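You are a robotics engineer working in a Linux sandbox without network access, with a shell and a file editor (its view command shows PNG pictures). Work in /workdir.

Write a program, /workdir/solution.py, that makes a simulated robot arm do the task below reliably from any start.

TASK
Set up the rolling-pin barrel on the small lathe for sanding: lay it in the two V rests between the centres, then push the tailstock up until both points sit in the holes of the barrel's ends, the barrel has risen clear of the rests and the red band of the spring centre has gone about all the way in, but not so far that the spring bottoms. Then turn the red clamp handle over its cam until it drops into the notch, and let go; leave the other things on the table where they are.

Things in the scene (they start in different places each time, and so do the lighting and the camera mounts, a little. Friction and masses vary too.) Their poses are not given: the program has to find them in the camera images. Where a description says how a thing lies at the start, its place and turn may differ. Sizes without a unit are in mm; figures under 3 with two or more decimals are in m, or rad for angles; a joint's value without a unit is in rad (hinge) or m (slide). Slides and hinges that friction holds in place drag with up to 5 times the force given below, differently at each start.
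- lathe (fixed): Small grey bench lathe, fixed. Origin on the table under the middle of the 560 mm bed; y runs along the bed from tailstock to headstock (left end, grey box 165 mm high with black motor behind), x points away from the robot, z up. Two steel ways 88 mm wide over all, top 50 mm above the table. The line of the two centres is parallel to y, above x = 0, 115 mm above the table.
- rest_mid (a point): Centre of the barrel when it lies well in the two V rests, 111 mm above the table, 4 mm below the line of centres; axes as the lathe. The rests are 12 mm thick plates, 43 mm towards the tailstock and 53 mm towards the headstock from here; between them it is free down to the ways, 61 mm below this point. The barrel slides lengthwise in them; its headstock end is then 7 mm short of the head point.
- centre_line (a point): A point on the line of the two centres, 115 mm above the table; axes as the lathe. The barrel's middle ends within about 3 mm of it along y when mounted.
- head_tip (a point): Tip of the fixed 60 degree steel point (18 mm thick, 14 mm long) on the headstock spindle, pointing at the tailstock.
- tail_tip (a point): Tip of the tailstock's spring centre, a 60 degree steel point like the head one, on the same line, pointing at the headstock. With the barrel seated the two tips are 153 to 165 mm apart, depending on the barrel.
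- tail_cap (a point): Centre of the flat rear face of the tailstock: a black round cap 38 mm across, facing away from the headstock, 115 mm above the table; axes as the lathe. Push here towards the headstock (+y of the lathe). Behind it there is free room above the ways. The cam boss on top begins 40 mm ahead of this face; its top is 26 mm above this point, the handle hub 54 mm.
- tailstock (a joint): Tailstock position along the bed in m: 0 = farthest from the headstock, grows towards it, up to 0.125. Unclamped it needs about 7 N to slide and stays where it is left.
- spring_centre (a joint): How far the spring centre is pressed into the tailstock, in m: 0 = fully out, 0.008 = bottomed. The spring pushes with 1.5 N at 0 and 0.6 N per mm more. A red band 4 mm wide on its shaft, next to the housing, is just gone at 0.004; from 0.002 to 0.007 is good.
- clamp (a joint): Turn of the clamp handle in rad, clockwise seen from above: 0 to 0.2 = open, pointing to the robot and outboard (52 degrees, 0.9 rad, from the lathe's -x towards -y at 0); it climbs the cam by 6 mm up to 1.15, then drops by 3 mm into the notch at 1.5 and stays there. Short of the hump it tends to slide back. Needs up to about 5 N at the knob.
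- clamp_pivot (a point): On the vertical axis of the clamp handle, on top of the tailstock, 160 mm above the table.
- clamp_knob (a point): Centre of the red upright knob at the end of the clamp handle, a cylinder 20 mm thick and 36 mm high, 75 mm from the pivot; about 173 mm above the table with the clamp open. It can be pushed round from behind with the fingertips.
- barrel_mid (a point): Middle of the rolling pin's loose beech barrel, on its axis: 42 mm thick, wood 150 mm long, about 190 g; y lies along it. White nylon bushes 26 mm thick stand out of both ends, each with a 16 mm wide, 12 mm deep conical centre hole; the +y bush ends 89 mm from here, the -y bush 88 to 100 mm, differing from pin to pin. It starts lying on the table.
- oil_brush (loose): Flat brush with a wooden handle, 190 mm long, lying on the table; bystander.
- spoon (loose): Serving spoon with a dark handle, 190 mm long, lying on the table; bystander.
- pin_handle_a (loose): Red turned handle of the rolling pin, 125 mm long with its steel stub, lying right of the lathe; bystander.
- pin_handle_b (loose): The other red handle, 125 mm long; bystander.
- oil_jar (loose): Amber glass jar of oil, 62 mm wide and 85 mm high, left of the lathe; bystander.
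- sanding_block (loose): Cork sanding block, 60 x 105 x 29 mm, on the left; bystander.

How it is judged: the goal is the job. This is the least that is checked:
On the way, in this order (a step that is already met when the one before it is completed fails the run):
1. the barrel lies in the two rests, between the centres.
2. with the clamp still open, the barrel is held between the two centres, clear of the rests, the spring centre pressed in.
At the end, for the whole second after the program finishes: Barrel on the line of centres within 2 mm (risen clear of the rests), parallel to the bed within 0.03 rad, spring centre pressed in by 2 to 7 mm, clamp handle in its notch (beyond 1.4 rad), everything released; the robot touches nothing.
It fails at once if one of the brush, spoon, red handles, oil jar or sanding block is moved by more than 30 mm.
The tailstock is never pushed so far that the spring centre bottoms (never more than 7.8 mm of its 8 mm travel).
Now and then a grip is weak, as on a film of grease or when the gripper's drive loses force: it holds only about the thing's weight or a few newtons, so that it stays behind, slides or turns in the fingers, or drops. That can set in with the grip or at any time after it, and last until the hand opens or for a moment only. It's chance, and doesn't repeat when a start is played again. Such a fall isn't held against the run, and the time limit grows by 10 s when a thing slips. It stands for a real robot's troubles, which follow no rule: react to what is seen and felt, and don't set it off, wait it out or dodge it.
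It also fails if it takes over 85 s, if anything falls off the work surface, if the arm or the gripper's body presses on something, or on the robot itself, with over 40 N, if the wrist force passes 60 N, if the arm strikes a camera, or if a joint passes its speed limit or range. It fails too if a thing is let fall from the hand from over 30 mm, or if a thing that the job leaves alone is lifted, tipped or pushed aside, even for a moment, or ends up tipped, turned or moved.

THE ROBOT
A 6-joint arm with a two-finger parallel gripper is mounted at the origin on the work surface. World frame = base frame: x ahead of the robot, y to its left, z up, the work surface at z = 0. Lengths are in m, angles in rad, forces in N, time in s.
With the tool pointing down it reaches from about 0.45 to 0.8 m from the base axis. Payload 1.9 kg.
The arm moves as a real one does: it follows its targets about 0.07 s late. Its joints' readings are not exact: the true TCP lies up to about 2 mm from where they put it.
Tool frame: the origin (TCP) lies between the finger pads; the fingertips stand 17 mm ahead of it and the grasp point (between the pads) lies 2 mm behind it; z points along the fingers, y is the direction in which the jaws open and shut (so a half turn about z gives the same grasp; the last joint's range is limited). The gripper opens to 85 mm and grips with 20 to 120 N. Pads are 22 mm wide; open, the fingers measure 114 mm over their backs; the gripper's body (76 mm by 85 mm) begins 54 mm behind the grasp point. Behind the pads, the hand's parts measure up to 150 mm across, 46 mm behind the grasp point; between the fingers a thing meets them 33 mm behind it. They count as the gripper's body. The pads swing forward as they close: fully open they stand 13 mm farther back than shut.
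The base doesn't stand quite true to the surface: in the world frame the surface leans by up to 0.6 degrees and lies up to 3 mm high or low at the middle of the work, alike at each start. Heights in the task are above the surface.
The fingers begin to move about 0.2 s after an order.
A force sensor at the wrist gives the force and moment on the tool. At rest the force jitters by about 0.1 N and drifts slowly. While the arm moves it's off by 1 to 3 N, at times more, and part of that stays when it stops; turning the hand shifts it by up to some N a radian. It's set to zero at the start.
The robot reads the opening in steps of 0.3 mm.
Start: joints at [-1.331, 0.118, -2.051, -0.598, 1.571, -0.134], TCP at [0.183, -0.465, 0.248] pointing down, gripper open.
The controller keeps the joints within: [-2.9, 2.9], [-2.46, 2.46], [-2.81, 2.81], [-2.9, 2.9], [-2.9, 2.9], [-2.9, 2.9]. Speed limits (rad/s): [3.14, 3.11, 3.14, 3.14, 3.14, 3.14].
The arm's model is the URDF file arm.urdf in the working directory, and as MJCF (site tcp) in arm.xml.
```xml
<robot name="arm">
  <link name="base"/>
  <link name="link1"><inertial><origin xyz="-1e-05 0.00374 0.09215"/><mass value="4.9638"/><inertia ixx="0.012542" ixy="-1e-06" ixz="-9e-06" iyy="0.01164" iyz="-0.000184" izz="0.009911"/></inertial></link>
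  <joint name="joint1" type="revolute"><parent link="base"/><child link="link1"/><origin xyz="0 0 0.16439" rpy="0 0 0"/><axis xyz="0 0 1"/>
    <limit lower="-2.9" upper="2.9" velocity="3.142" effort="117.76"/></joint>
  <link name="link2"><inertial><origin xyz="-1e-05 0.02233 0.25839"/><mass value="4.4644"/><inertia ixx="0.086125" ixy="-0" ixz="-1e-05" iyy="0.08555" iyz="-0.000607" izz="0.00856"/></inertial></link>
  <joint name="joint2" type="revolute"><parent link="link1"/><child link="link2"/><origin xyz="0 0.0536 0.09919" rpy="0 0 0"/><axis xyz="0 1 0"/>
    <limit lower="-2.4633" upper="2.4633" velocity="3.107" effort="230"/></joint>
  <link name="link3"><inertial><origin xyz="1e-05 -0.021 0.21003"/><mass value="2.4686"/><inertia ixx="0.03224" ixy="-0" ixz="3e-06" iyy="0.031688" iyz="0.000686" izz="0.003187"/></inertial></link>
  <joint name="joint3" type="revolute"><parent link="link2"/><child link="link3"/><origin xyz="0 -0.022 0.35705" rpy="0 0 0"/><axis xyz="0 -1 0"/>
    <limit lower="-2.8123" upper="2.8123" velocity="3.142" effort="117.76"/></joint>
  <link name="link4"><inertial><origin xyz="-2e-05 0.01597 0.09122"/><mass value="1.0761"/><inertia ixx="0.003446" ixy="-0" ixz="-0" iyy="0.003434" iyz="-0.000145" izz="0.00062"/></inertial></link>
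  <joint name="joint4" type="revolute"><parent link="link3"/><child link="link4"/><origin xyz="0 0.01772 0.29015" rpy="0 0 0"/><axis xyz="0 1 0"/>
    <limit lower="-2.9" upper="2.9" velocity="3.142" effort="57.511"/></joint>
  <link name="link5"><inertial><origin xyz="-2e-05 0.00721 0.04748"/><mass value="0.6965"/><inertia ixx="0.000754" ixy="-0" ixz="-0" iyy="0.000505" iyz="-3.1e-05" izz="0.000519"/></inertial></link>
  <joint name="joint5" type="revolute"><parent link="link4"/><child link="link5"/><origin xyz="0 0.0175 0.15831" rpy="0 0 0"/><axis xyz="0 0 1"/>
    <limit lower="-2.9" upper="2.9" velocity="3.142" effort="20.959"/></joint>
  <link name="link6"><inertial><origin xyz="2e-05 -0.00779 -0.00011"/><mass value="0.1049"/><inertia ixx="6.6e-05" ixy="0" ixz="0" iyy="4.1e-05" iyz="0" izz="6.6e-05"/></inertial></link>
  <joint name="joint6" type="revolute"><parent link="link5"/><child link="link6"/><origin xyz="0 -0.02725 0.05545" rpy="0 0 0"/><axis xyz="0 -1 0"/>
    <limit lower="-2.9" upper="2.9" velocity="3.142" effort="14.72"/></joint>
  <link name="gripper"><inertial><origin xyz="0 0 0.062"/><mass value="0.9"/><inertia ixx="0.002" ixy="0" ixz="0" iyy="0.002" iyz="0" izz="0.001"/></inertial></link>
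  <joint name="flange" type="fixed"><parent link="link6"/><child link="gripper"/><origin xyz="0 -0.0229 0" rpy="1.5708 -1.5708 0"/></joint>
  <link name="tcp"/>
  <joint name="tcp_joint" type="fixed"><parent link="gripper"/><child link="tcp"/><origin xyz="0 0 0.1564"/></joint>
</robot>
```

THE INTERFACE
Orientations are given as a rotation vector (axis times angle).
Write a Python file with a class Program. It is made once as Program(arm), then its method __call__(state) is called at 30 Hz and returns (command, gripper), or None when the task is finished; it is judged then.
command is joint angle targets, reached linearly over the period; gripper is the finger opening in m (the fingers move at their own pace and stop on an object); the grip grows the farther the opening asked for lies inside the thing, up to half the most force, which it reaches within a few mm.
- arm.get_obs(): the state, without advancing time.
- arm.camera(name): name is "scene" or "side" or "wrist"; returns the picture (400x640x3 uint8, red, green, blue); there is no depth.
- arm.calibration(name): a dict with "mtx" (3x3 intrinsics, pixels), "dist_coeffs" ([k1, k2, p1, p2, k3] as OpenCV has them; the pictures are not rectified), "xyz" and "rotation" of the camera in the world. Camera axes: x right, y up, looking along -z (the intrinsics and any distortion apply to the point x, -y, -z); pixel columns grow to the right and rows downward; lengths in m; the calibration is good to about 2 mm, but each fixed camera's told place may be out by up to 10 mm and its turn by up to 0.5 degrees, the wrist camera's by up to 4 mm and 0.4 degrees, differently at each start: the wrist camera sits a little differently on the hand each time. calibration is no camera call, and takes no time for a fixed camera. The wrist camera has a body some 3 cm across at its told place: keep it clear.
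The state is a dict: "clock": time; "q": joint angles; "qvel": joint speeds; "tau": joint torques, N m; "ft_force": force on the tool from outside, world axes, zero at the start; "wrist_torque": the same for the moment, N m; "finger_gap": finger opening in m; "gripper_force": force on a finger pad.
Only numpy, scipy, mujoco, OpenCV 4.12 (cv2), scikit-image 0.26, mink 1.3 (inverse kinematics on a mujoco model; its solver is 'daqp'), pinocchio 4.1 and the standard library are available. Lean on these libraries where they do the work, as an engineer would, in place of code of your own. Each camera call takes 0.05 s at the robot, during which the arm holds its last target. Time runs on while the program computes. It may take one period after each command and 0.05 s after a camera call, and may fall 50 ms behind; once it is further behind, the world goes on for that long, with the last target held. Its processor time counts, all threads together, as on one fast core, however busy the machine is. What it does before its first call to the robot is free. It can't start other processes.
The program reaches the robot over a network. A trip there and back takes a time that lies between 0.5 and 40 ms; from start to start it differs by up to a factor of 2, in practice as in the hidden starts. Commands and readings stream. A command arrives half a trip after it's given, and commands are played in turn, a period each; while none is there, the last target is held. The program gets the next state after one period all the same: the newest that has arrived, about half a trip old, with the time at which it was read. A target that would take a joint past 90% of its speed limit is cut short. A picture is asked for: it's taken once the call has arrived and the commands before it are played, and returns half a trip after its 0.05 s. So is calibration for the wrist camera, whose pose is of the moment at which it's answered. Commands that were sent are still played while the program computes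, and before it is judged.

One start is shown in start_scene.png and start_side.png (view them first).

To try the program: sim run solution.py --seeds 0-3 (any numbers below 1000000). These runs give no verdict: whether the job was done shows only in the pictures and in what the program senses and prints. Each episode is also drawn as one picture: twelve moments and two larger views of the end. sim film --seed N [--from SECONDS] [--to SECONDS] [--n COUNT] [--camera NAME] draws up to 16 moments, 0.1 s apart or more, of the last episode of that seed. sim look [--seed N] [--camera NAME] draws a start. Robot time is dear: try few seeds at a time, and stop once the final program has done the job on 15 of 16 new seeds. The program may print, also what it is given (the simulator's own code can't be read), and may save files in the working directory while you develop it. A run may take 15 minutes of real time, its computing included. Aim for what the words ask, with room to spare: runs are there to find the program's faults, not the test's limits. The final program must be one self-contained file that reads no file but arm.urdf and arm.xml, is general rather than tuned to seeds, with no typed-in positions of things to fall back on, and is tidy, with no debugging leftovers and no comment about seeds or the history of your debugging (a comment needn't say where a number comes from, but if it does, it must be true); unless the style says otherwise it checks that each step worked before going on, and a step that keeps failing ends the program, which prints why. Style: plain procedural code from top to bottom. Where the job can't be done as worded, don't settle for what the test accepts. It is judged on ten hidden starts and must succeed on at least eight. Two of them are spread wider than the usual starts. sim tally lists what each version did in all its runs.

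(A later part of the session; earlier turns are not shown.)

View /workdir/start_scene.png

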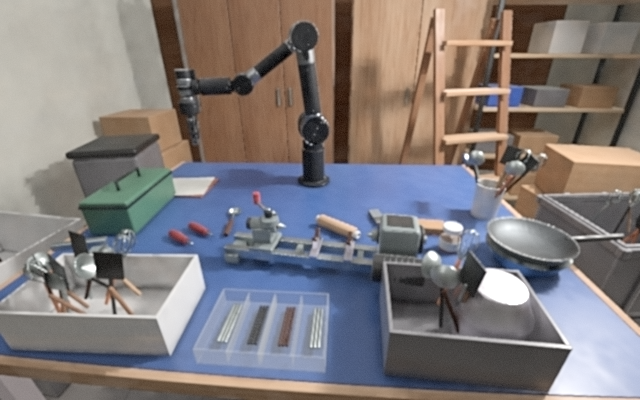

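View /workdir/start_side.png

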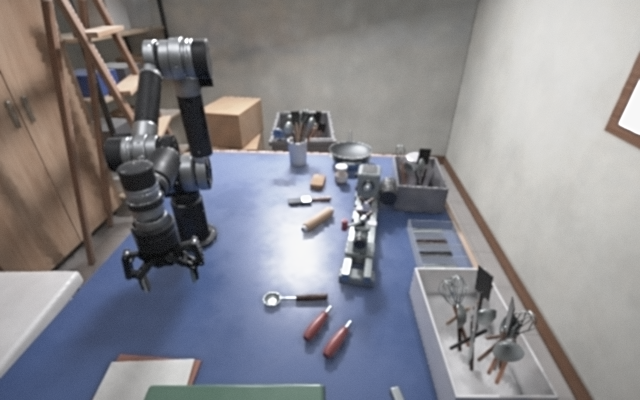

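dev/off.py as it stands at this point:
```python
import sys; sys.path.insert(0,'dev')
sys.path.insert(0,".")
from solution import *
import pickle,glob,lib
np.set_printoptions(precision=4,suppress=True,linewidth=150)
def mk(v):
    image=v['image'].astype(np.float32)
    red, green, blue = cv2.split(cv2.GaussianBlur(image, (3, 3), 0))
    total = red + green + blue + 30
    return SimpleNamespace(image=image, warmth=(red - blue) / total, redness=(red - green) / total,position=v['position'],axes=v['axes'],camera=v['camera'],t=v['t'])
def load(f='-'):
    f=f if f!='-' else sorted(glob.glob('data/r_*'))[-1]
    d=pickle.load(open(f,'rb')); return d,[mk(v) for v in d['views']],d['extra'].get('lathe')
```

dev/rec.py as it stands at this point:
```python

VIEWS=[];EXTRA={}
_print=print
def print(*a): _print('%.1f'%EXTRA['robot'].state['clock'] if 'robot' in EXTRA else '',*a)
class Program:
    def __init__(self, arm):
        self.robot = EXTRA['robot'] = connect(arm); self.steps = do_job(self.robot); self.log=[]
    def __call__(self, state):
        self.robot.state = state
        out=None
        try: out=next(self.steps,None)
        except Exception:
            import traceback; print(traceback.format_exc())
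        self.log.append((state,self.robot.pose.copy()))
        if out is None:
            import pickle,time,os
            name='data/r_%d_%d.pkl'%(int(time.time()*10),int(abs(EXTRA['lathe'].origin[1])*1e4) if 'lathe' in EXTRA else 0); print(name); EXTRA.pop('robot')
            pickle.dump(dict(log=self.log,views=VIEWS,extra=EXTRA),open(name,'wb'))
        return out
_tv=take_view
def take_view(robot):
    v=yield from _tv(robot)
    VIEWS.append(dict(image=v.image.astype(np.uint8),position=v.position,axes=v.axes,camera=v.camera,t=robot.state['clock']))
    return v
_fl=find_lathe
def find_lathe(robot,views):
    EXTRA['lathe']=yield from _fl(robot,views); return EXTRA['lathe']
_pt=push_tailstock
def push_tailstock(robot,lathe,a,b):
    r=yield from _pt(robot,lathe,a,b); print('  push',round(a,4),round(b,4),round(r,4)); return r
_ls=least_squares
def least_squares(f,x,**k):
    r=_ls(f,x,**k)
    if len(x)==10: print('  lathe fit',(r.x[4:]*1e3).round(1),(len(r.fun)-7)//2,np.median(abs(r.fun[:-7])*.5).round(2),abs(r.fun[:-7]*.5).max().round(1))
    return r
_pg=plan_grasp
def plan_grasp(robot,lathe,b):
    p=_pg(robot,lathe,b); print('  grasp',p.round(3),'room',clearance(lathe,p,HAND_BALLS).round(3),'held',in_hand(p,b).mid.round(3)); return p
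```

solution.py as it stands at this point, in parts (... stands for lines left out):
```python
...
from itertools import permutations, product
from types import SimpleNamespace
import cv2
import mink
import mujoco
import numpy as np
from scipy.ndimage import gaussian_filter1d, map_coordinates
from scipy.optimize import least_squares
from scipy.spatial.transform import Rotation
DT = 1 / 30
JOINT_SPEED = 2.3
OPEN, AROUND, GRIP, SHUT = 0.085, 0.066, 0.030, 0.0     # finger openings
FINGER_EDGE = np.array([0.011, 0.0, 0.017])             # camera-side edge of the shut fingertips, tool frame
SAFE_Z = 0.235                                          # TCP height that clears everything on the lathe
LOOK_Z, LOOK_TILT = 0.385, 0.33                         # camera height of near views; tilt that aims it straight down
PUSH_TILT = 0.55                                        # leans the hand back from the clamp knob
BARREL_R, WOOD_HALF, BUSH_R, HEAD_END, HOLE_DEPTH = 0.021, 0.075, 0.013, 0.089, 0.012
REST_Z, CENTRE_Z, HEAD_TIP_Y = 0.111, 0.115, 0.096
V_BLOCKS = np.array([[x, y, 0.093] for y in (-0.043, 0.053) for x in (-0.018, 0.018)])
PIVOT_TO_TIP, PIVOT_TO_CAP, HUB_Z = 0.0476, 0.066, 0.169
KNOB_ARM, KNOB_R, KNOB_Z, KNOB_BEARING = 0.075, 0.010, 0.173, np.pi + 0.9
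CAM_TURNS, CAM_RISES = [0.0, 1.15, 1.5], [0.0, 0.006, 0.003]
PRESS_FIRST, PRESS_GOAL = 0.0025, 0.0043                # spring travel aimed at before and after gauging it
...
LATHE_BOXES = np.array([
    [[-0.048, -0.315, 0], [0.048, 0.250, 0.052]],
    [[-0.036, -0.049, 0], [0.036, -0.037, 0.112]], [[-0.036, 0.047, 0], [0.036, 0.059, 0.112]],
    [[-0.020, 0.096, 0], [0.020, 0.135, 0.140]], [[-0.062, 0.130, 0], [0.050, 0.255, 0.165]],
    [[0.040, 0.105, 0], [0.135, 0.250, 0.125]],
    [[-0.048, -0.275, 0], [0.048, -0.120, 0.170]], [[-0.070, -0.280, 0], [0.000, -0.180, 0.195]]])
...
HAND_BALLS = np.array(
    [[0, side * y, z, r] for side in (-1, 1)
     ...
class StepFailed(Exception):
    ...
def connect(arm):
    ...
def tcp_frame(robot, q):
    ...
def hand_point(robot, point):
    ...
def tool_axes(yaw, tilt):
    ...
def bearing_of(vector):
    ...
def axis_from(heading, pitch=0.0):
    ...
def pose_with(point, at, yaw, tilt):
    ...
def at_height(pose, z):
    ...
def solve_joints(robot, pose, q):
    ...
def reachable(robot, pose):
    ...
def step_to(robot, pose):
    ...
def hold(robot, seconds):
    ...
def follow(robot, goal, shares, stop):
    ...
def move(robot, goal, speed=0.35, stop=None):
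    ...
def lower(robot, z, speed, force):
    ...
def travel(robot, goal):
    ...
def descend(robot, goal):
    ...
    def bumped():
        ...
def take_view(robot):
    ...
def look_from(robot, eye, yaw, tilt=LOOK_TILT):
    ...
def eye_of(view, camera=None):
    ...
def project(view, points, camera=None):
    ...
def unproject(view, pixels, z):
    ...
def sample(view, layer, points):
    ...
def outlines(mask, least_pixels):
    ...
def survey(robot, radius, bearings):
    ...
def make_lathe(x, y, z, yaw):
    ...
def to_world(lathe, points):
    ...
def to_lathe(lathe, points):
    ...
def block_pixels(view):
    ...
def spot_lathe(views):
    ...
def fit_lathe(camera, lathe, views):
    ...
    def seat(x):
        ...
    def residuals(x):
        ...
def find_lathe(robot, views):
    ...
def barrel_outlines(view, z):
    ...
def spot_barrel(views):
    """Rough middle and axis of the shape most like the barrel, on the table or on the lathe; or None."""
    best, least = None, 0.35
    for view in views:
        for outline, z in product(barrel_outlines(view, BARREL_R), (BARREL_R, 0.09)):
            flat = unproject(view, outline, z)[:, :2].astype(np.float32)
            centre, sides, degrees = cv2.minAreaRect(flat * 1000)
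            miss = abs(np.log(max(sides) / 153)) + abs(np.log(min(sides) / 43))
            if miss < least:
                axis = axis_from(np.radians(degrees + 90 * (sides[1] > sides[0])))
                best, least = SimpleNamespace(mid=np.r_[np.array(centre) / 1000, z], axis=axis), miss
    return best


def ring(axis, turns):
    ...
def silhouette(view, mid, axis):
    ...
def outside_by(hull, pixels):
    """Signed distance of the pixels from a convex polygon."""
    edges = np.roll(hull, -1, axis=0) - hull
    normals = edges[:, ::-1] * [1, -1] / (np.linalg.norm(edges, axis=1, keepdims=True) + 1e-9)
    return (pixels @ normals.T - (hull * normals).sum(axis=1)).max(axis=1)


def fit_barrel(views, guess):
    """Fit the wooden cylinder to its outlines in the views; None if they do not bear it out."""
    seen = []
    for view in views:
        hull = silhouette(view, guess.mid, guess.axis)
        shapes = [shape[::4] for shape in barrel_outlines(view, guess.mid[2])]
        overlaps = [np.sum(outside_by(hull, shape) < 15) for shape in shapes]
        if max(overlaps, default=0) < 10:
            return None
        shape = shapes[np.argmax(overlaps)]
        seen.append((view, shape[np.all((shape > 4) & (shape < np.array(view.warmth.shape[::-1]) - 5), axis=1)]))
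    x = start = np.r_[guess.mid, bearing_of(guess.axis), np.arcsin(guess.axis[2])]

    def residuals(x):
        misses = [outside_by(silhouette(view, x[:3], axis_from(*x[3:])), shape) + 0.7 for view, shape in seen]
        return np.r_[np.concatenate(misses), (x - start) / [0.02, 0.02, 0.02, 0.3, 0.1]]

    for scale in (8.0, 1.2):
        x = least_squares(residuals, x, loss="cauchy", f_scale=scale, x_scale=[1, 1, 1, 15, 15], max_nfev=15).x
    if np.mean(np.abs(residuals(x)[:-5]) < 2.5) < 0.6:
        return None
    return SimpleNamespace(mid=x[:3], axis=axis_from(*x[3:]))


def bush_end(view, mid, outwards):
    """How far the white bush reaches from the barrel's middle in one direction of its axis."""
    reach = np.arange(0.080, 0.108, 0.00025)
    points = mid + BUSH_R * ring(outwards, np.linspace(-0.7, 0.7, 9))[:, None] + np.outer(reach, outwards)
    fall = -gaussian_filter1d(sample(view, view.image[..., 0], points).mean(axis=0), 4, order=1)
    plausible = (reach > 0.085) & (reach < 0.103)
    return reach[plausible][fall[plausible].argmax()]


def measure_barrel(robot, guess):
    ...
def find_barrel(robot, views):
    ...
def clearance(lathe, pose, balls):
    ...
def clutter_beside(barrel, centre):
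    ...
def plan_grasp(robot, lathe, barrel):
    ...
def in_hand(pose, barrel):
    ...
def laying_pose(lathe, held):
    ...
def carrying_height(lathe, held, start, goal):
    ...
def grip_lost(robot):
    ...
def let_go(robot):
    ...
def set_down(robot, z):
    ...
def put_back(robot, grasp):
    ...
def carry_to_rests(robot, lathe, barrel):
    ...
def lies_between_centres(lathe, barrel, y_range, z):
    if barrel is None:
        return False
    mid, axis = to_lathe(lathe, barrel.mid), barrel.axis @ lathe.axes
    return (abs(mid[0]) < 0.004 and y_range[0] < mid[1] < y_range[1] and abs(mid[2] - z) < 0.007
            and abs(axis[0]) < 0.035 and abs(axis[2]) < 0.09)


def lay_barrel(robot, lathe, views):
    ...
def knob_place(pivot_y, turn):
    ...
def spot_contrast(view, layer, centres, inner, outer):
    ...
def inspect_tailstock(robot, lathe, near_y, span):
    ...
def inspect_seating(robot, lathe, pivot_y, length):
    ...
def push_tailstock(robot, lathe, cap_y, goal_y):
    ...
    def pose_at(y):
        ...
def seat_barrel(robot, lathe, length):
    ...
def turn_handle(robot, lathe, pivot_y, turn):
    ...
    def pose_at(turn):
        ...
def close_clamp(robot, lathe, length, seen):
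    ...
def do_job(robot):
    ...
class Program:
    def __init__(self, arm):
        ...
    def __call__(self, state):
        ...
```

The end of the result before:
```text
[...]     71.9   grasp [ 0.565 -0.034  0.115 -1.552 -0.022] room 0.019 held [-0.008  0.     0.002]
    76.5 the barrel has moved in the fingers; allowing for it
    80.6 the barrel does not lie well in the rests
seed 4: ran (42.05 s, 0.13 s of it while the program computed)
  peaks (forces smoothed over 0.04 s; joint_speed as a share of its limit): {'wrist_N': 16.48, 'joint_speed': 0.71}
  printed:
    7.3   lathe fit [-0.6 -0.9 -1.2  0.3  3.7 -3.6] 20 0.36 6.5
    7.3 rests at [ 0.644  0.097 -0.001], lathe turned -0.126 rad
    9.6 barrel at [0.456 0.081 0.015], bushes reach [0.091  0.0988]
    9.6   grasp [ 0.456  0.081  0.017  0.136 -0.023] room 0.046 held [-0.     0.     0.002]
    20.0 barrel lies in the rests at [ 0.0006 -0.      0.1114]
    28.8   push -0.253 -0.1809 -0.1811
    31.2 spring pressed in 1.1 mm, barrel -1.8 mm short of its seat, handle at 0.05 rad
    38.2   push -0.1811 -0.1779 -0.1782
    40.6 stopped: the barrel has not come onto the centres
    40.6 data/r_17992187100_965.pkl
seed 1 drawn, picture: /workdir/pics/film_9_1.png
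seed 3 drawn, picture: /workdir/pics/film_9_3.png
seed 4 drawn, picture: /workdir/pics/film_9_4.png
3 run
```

```bash
cd /workdir; cat > dev/g7.py <<'E'
from off import *
import solution
def draw(v,b,z):
    im=v.image[...,::-1].astype(np.uint8).copy()
    for o in barrel_outlines(v,z): cv2.polylines(im,[o.astype(np.int32)],True,(0,255,0))
    if b: cv2.polylines(im,[(silhouette(v,b.mid,b.axis)*16).astype(np.int32)],True,(0,0,255),1,cv2.LINE_AA,4)
    return im
if __name__=='__main__':
  ims=[]
  for f,idx in (('data/r_17992187100_965.pkl',(8,10,12)),('data/r_17992187493_1343.pkl',(8,10,12))):
    d,V,la=load(f)
    for i in idx:
        g=SimpleNamespace(mid=to_world(la,[0,.019*(i>8),.115]),axis=la.axes[:,1]);b=fit_barrel([V[i]],g)
        print(i,b and (to_lathe(la,b.mid),b.axis@la.axes));ims.append(draw(V[i],b,.115))
    b=fit_barrel(V[5:7],spot_barrel(V[:3]));ims+=[draw(V[5],b,.021),draw(V[6],b,.021),V[11].image[...,::-1].astype(np.uint8)]
  cv2.imwrite('m.png',np.vstack([np.hstack(ims[i:i+3]) for i in range(0,len(ims),3)]))
E
python dev/g7.py; sim film --seed 3 --from 15 --to 22 --n 8 --camera wrist
```

View /workdir/m.png

```text
8 (array([ 0.0006, -0.    ,  0.1114]), array([0.0004, 0.999 , 0.0441]))
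10 (array([-0.    ,  0.0209,  0.1159]), array([ 0.0138,  0.9977, -0.0668]))
12 (array([-0.0001,  0.0205,  0.1171]), array([ 0.0162,  0.9957, -0.0915]))
8 (array([ 0.0003, -0.0012,  0.1093]), array([ 0.0073,  0.9992, -0.0387]))
10 (array([-0.0002,  0.0215,  0.1125]), array([ 0.0188,  0.9982, -0.0577]))
12 (array([-0.0003,  0.0212,  0.1129]), array([ 0.0177,  0.9984, -0.0536]))
picture: /workdir/pics/part_0_3.png
```

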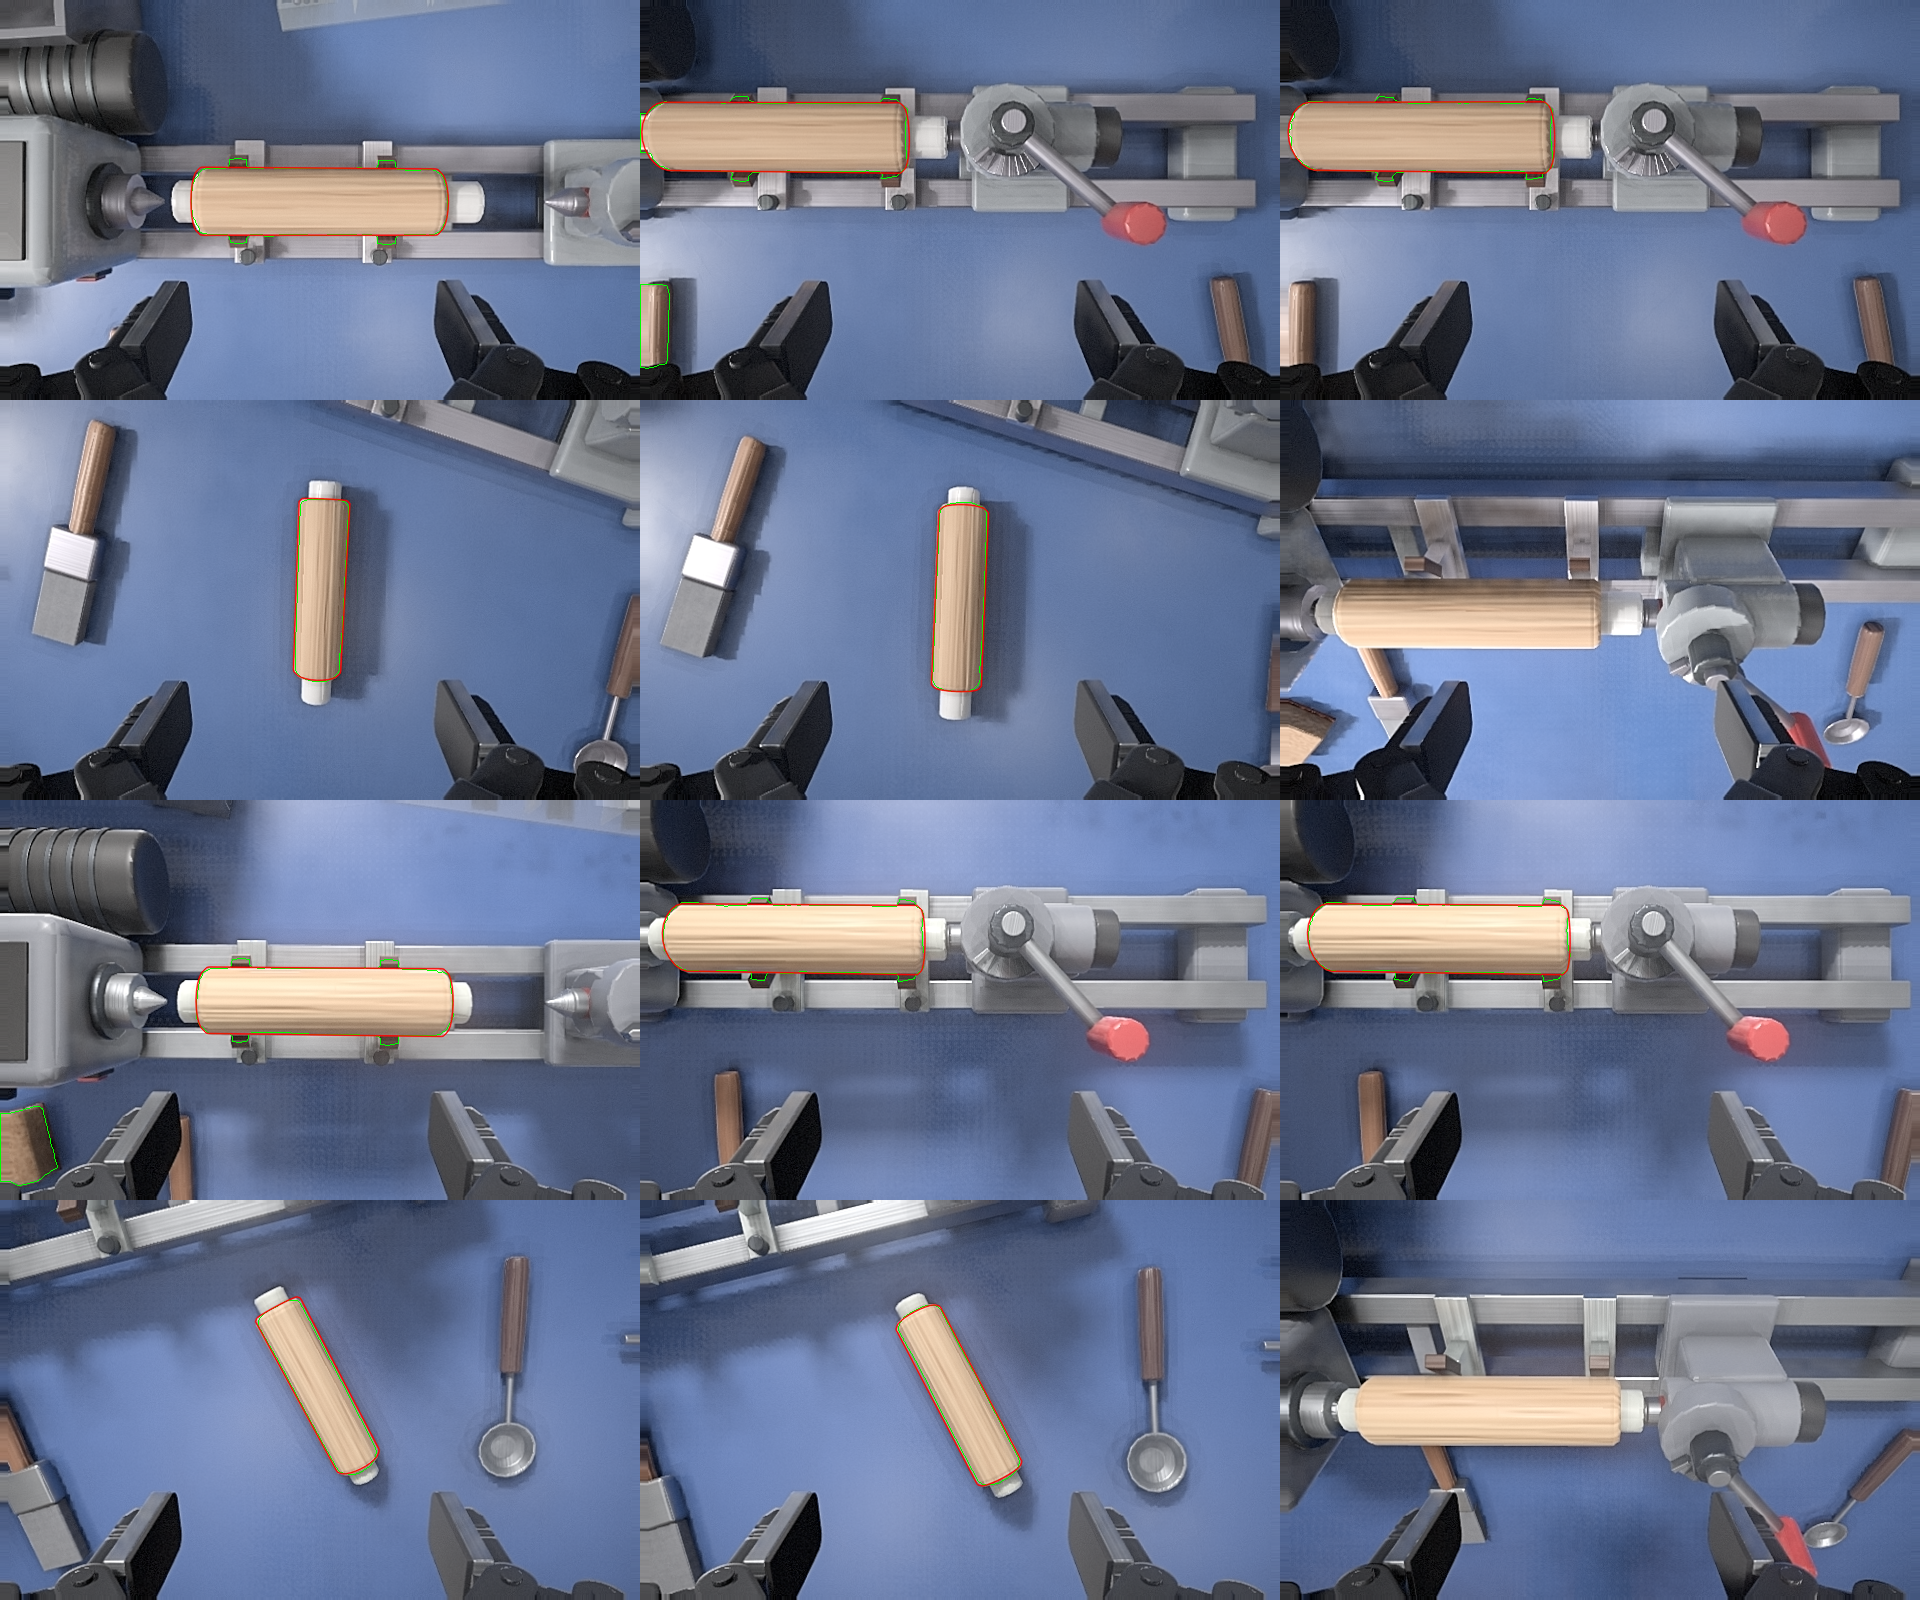

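```bash
cd /workdir; python - <<'E'
s=open('solution.py').read()
def rep(a,b):
    global s
    assert s.count(a)==1,(s.count(a),a); s=s.replace(a,b)
a=s.index("def fit_barrel"); b=s.index("def bush_end")
s=s[:a]+'''def wood_edges(view, hull):
    """The points near a convex polygon, inside the picture, where the wood's colour falls off most steeply."""
    closed = np.vstack([hull, hull[:1]])
    lengths = np.r_[0, np.cumsum(np.linalg.norm(np.diff(closed, axis=0), axis=1))]
    points = np.column_stack([np.interp(np.arange(0, lengths[-1], 4), lengths, column) for column in closed.T])
    normals = (np.roll(points, -1, axis=0) - np.roll(points, 1, axis=0))[:, ::-1] * [1, -1]
    offsets = np.arange(-7, 7.1, 0.25)
    lines = points[:, None] + offsets[:, None] * (normals / np.linalg.norm(normals, axis=1, keepdims=True))[:, None]
    lines = lines[np.all((lines > 2) & (lines < np.array(view.warmth.shape[::-1]) - 3), axis=(1, 2))]
    colour = map_coordinates(view.image[..., 0] - view.image[..., 2], [lines[..., 1], lines[..., 0]], order=1)
    fall = -gaussian_filter1d(colour, 4, axis=1, order=1, mode="nearest")
    return lines[np.arange(len(lines)), fall.argmax(axis=1)]


def fit_barrel(views, guess):
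    """Fit the wooden cylinder to its outlines in the views, then to its edges; None if they do not bear it out."""
    x = start = np.r_[guess.mid, bearing_of(guess.axis), np.arcsin(guess.axis[2])]

    def hulls(x):
        return [silhouette(view, x[:3], axis_from(*x[3:])) for view in views]

    def residuals(x, edges):
        misses = [outside_by(hull, edge) for hull, edge in zip(hulls(x), edges)]
        return np.r_[np.concatenate(misses), (x - start) / [0.02, 0.02, 0.02, 0.3, 0.1]]

    edges = []
    for view, hull in zip(views, hulls(x)):
        shapes = [shape[::4] for shape in barrel_outlines(view, guess.mid[2])]
        overlaps = [np.sum(outside_by(hull, shape) < 15) for shape in shapes]
        if max(overlaps, default=0) < 10:
            return None
        shape = shapes[np.argmax(overlaps)]
        edges.append(shape[np.all((shape > 4) & (shape < np.array(view.warmth.shape[::-1]) - 5), axis=1)])
    for scale in (8.0, 2.0, 1.0, 0.7):
        if scale <= 1.0:
            edges = [wood_edges(view, hull) for view, hull in zip(views, hulls(x))]
        x = least_squares(residuals, x, loss="cauchy", f_scale=scale, x_scale=[1, 1, 1, 15, 15],
                          max_nfev=10, ftol=1e-3, args=(edges,)).x
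    if np.mean(np.abs(residuals(x, edges)[:-5]) < 2.0) < 0.6:
        return None
    return SimpleNamespace(mid=x[:3], axis=axis_from(*x[3:]))


'''+s[b:]
rep('''            miss = abs(np.log(max(sides) / 153)) + abs(np.log(min(sides) / 43))
''','''            width = cv2.contourArea(flat * 1000) / max(sides)
            miss = abs(np.log(max(sides) / 153)) + abs(np.log(width / 41))
''')
rep("abs(axis[0]) < 0.035 and abs(axis[2]) < 0.09)","abs(axis[0]) < 0.04 and abs(axis[2]) < 0.15)")
open('solution.py','w').write(s)
s=open('dev/rec.py').read()
rep("        if out is None:\n","        if state['clock']>(84 if not EXTRA.get('slip') else 93): print('TIME'); out=None\n        if out is None:\n")
open('dev/rec.py','w').write(s)
E
cat > dev/g8.py <<'E'
from off import *
import time
rows=[]
def o(v,y0):
    Y,X=np.meshgrid(np.arange(y0+.025,y0-.005,-.03/300)[:300],np.arange(.012,-.003,-.0001)[:150])
    P=to_world(la,np.stack([X,Y,.115+np.sqrt((.009**2-X**2).clip(0))],-1))
    return np.stack([sample(v,v.image[...,k],P) for k in (2,1,0)],-1).astype(np.uint8)
for f in sorted(glob.glob('data/r_*'))[2:]:
    d,V,la=load(f);print(f)
    t=time.time();b=fit_barrel(V[5:7],spot_barrel(V[:3]));print(' table',b.mid,b.axis,[bush_end(V[6],b.mid,e*b.axis).round(4) for e in (1,-1)],time.time()-t)
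    b=fit_barrel([V[8]],SimpleNamespace(mid=to_world(la,[0,0,.111]),axis=la.axes[:,1]));print(' rest',to_lathe(la,b.mid),b.axis@la.axes,[bush_end(V[8],b.mid,e*la.axes[:,1]).round(4) for e in (1,-1)],spot_barrel([V[8]]))
    p=V[7].position;b=fit_barrel([V[7]],SimpleNamespace(mid=p,axis=la.axes[:,1]));print(' hand',(b.mid-p)@V[7].axes,b.axis@V[7].axes)
    ims=[]
    for i in range(10,len(V),2):
        v=V[i];b=fit_barrel([v],SimpleNamespace(mid=to_world(la,[0,.019,.115]),axis=la.axes[:,1]))
        places=np.array(list(product(np.arange(-0.004,0.0045,0.001),-.11+np.arange(-.012,.012,0.0001),[HUB_Z])))
        h=spot_contrast(v,v.image[...,1],to_world(la,places),(0.003,0.005,0.006),(0.008,0.009,0.010));py=places[h.argmax(),1]
        e=.019-bush_end(v,to_world(la,[0,.019,.115]),-la.axes[:,1])
        print('  ',i,to_lathe(la,b.mid),b.axis@la.axes,'pivot %.4f (%d) end %.4f c %.1f'%(py,h.max(),e,(py+PIVOT_TO_TIP-e-.012)*1e3))
        if i+1<len(V): ims.append(o(V[i+1],py+.02))
    while len(ims)<4: ims.append(ims[0]*0)
    rows.append(np.hstack(ims))
cv2.imwrite('m.png',np.vstack(rows))
E
python dev/g8.py
```

View /workdir/m.png

```text
data/r_17992185218_137.pkl
 table [ 0.4772 -0.2656  0.0207] [ 0.1459  0.9893 -0.0018] [np.float64(0.0888), np.float64(0.0933)] 0.03925037384033203
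 rest [-0.      0.0003  0.1063] [0.0007 0.9998 0.0195] [np.float64(0.09), np.float64(0.0935)] namespace(mid=array([ 0.6346, -0.013 ,  0.09  ]), axis=array([0.12  , 0.9928, 0.    ]))
 hand [ 0.0194 -0.0005  0.0058] [ 0.9505 -0.0041  0.3106]
   10 [0.0004 0.0236 0.1065] [ 0.0015  0.9999 -0.0101] pivot -0.1108 (92) end -0.0738 c -1.5
   12 [0.0002 0.0234 0.1068] [ 0.0024  0.9999 -0.0124] pivot -0.1075 (93) end -0.0738 c 1.8
   14 [0.0004 0.0225 0.1063] [-0.0007  1.      0.0004] pivot -0.1082 (95) end -0.0740 c 1.4
data/r_17992187100_965.pkl
 table [0.4562 0.0813 0.0188] [0.9904 0.1369 0.0211] [np.float64(0.0893), np.float64(0.0988)] 0.044801950454711914
 rest [0.0005 0.     0.107 ] [0.     1.     0.0007] [np.float64(0.09), np.float64(0.0998)] namespace(mid=array([0.6439, 0.0968, 0.09  ]), axis=array([0.1285, 0.9917, 0.    ]))
 hand [-0.0027 -0.0004 -0.0013] [ 0.9999 -0.0004 -0.0171]
   10 [0.001 0.023 0.108] [ 0.0009  0.9999 -0.0134] pivot -0.1144 (75) end -0.0800 c 1.2
   12 [0.0009 0.0224 0.1087] [ 0.0015  0.9999 -0.0155] pivot -0.1114 (73) end -0.0798 c 3.9
data/r_17992187493_1343.pkl
 table [ 0.458  -0.0486  0.0198] [0.9291 0.3697 0.0032] [np.float64(0.0888), np.float64(0.089)] 0.039156436920166016
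 rest [ 0.0002 -0.0013  0.106 ] [ 0.0038  1.     -0.0074] [np.float64(0.0888), np.float64(0.0893)] namespace(mid=array([0.6161, 0.1323, 0.09  ]), axis=array([-0.1294,  0.9916,  0.    ]))
 hand [ 0.0004 -0.0007  0.0006] [-0.9995  0.0001 -0.0322]
   10 [0.0002 0.0233 0.1064] [ 0.0029  0.9999 -0.014 ] pivot -0.1033 (63) end -0.0688 c 1.0
   12 [0.0002 0.0231 0.1067] [ 0.0022  0.9999 -0.0163] pivot -0.1014 (63) end -0.0685 c 2.7
   14 [0.0002 0.0228 0.1068] [ 0.0015  0.9999 -0.0143] pivot -0.1000 (63) end -0.0685 c 4.1
   16 [0.0002 0.0222 0.1073] [ 0.0015  0.9999 -0.016 ] pivot -0.0997 (65) end -0.0688 c 4.6
```

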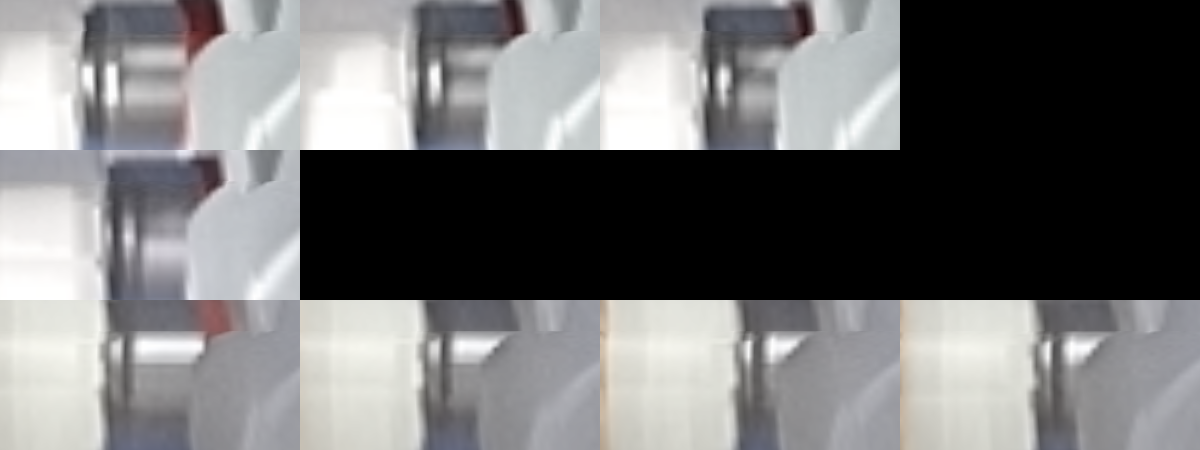

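```bash
cd /workdir; cat > dev/g9.py <<'E'
from off import *
import solution
rows=[]
D=[load(f) for f in sorted(glob.glob('data/r_*'))[2:]]
def o(v,la,z=HUB_Z):
    Y,X=np.meshgrid(np.arange(-.055,-.14,-.0002)[:420],np.arange(.025,-.025,-.0002)[:250])
    P=to_world(la,np.stack([X,Y,X*0+z],-1))
    im=np.stack([sample(v,v.image[...,k],P) for k in (2,1,0)],-1).astype(np.uint8)
    places=np.array(list(product(np.arange(-0.004,0.0045,0.001),-.11+np.arange(-.012,.012,0.0001),[HUB_Z])))
    h=spot_contrast(v,v.image[...,1],to_world(la,places),(0.003,0.005,0.006),(0.008,0.009,0.010));p=places[h.argmax()]
    cv2.circle(im,(int((-.055-p[1])/.0002),int((.025-p[0])/.0002)),35,(0,0,255));return im
for d,V,la in D:
    rows.append(np.hstack([o(V[min(i,len(V)-1)],la) for i in (10,12,14)]))
cv2.imwrite('m.png',np.vstack(rows))
for ch,R in ((.002,.021),(.003,.0207),(.004,.0207),(.005,.0207),(.004,.0205)):
    def sil(view,mid,axis):
        circle = ring(axis, np.linspace(0, 2 * np.pi, 24, endpoint=False))
        rims = [mid + end * axis * (WOOD_HALF - inset) + circle * (R - chamfer) for end in (-1, 1) for inset, chamfer in ((0.0, ch), (ch, 0.0))]
        pixels = project(view, np.concatenate(rims))
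        return pixels[cv2.convexHull(pixels.astype(np.float32), returnPoints=False)[:, 0]]
    solution.silhouette=sil;print(ch,R)
    for d,V,la in D:
        g=SimpleNamespace(mid=to_world(la,[0,0,.111]),axis=la.axes[:,1]);g2=SimpleNamespace(mid=to_world(la,[0,0.02,.115]),axis=la.axes[:,1])
        print(fit_barrel(V[5:7],spot_barrel(V[:3])).mid[2].round(4),to_lathe(la,fit_barrel([V[8]],g).mid),to_lathe(la,fit_barrel([V[10]],g2).mid),to_lathe(la,fit_barrel(V[10:12],g2).mid))
E
python dev/g9.py
```

View /workdir/m.png

```text
0.002 0.021
0.0207 [-0.      0.0003  0.1063] [0.0004 0.0236 0.1065] [-0.0008  0.019   0.1126]
0.0188 [0.0005 0.     0.107 ] [0.001 0.023 0.108] [-0.0003  0.0195  0.1145]
0.0198 [ 0.0002 -0.0013  0.106 ] [0.0002 0.0233 0.1064] [-0.0008  0.0199  0.1114]
0.003 0.0207
0.0224 [-0.      0.0004  0.1089] [-0.0002  0.0228  0.1101] [-0.0006  0.0192  0.1127]
0.0213 [0.0005 0.0003 0.1099] [0.0004 0.0217 0.112 ] [-0.0001  0.0194  0.1149]
0.0219 [ 0.0002 -0.0013  0.1081] [-0.0003  0.0231  0.1096] [-0.0005  0.0202  0.1118]
0.004 0.0207
0.0232 [-0.      0.0005  0.1101] [-0.0002  0.0227  0.1106] [-0.0005  0.0193  0.1128]
0.0225 [0.0005 0.0003 0.1109] [0.0004 0.0226 0.1117] [-0.0001  0.0195  0.115 ]
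0.023 [ 0.0001 -0.0013  0.1092] [-0.0003  0.0229  0.1102] [-0.0005  0.0205  0.1119]
0.005 0.0207
0.0237 [-0.      0.0006  0.1111] [-0.0003  0.0231  0.1108] [-0.0005  0.0195  0.1128]
0.0237 [0.0005 0.0003 0.112 ] [0.0004 0.0229 0.1122] [-0.0001  0.0197  0.115 ]
0.024 [ 0.0002 -0.0013  0.1102] [-0.0004  0.0227  0.1107] [-0.0005  0.0215  0.1119]
0.004 0.0205
0.0239 [-0.      0.0005  0.1109] [-0.0005  0.0224  0.1127] [-0.0005  0.0194  0.1127]
0.0237 [0.0005 0.0003 0.1116] [0.0001 0.0226 0.1139] [-0.      0.0195  0.115 ]
0.0239 [ 0.0001 -0.0013  0.1097] [-0.0006  0.0227  0.1118] [-0.0005  0.0206  0.112 ]
```

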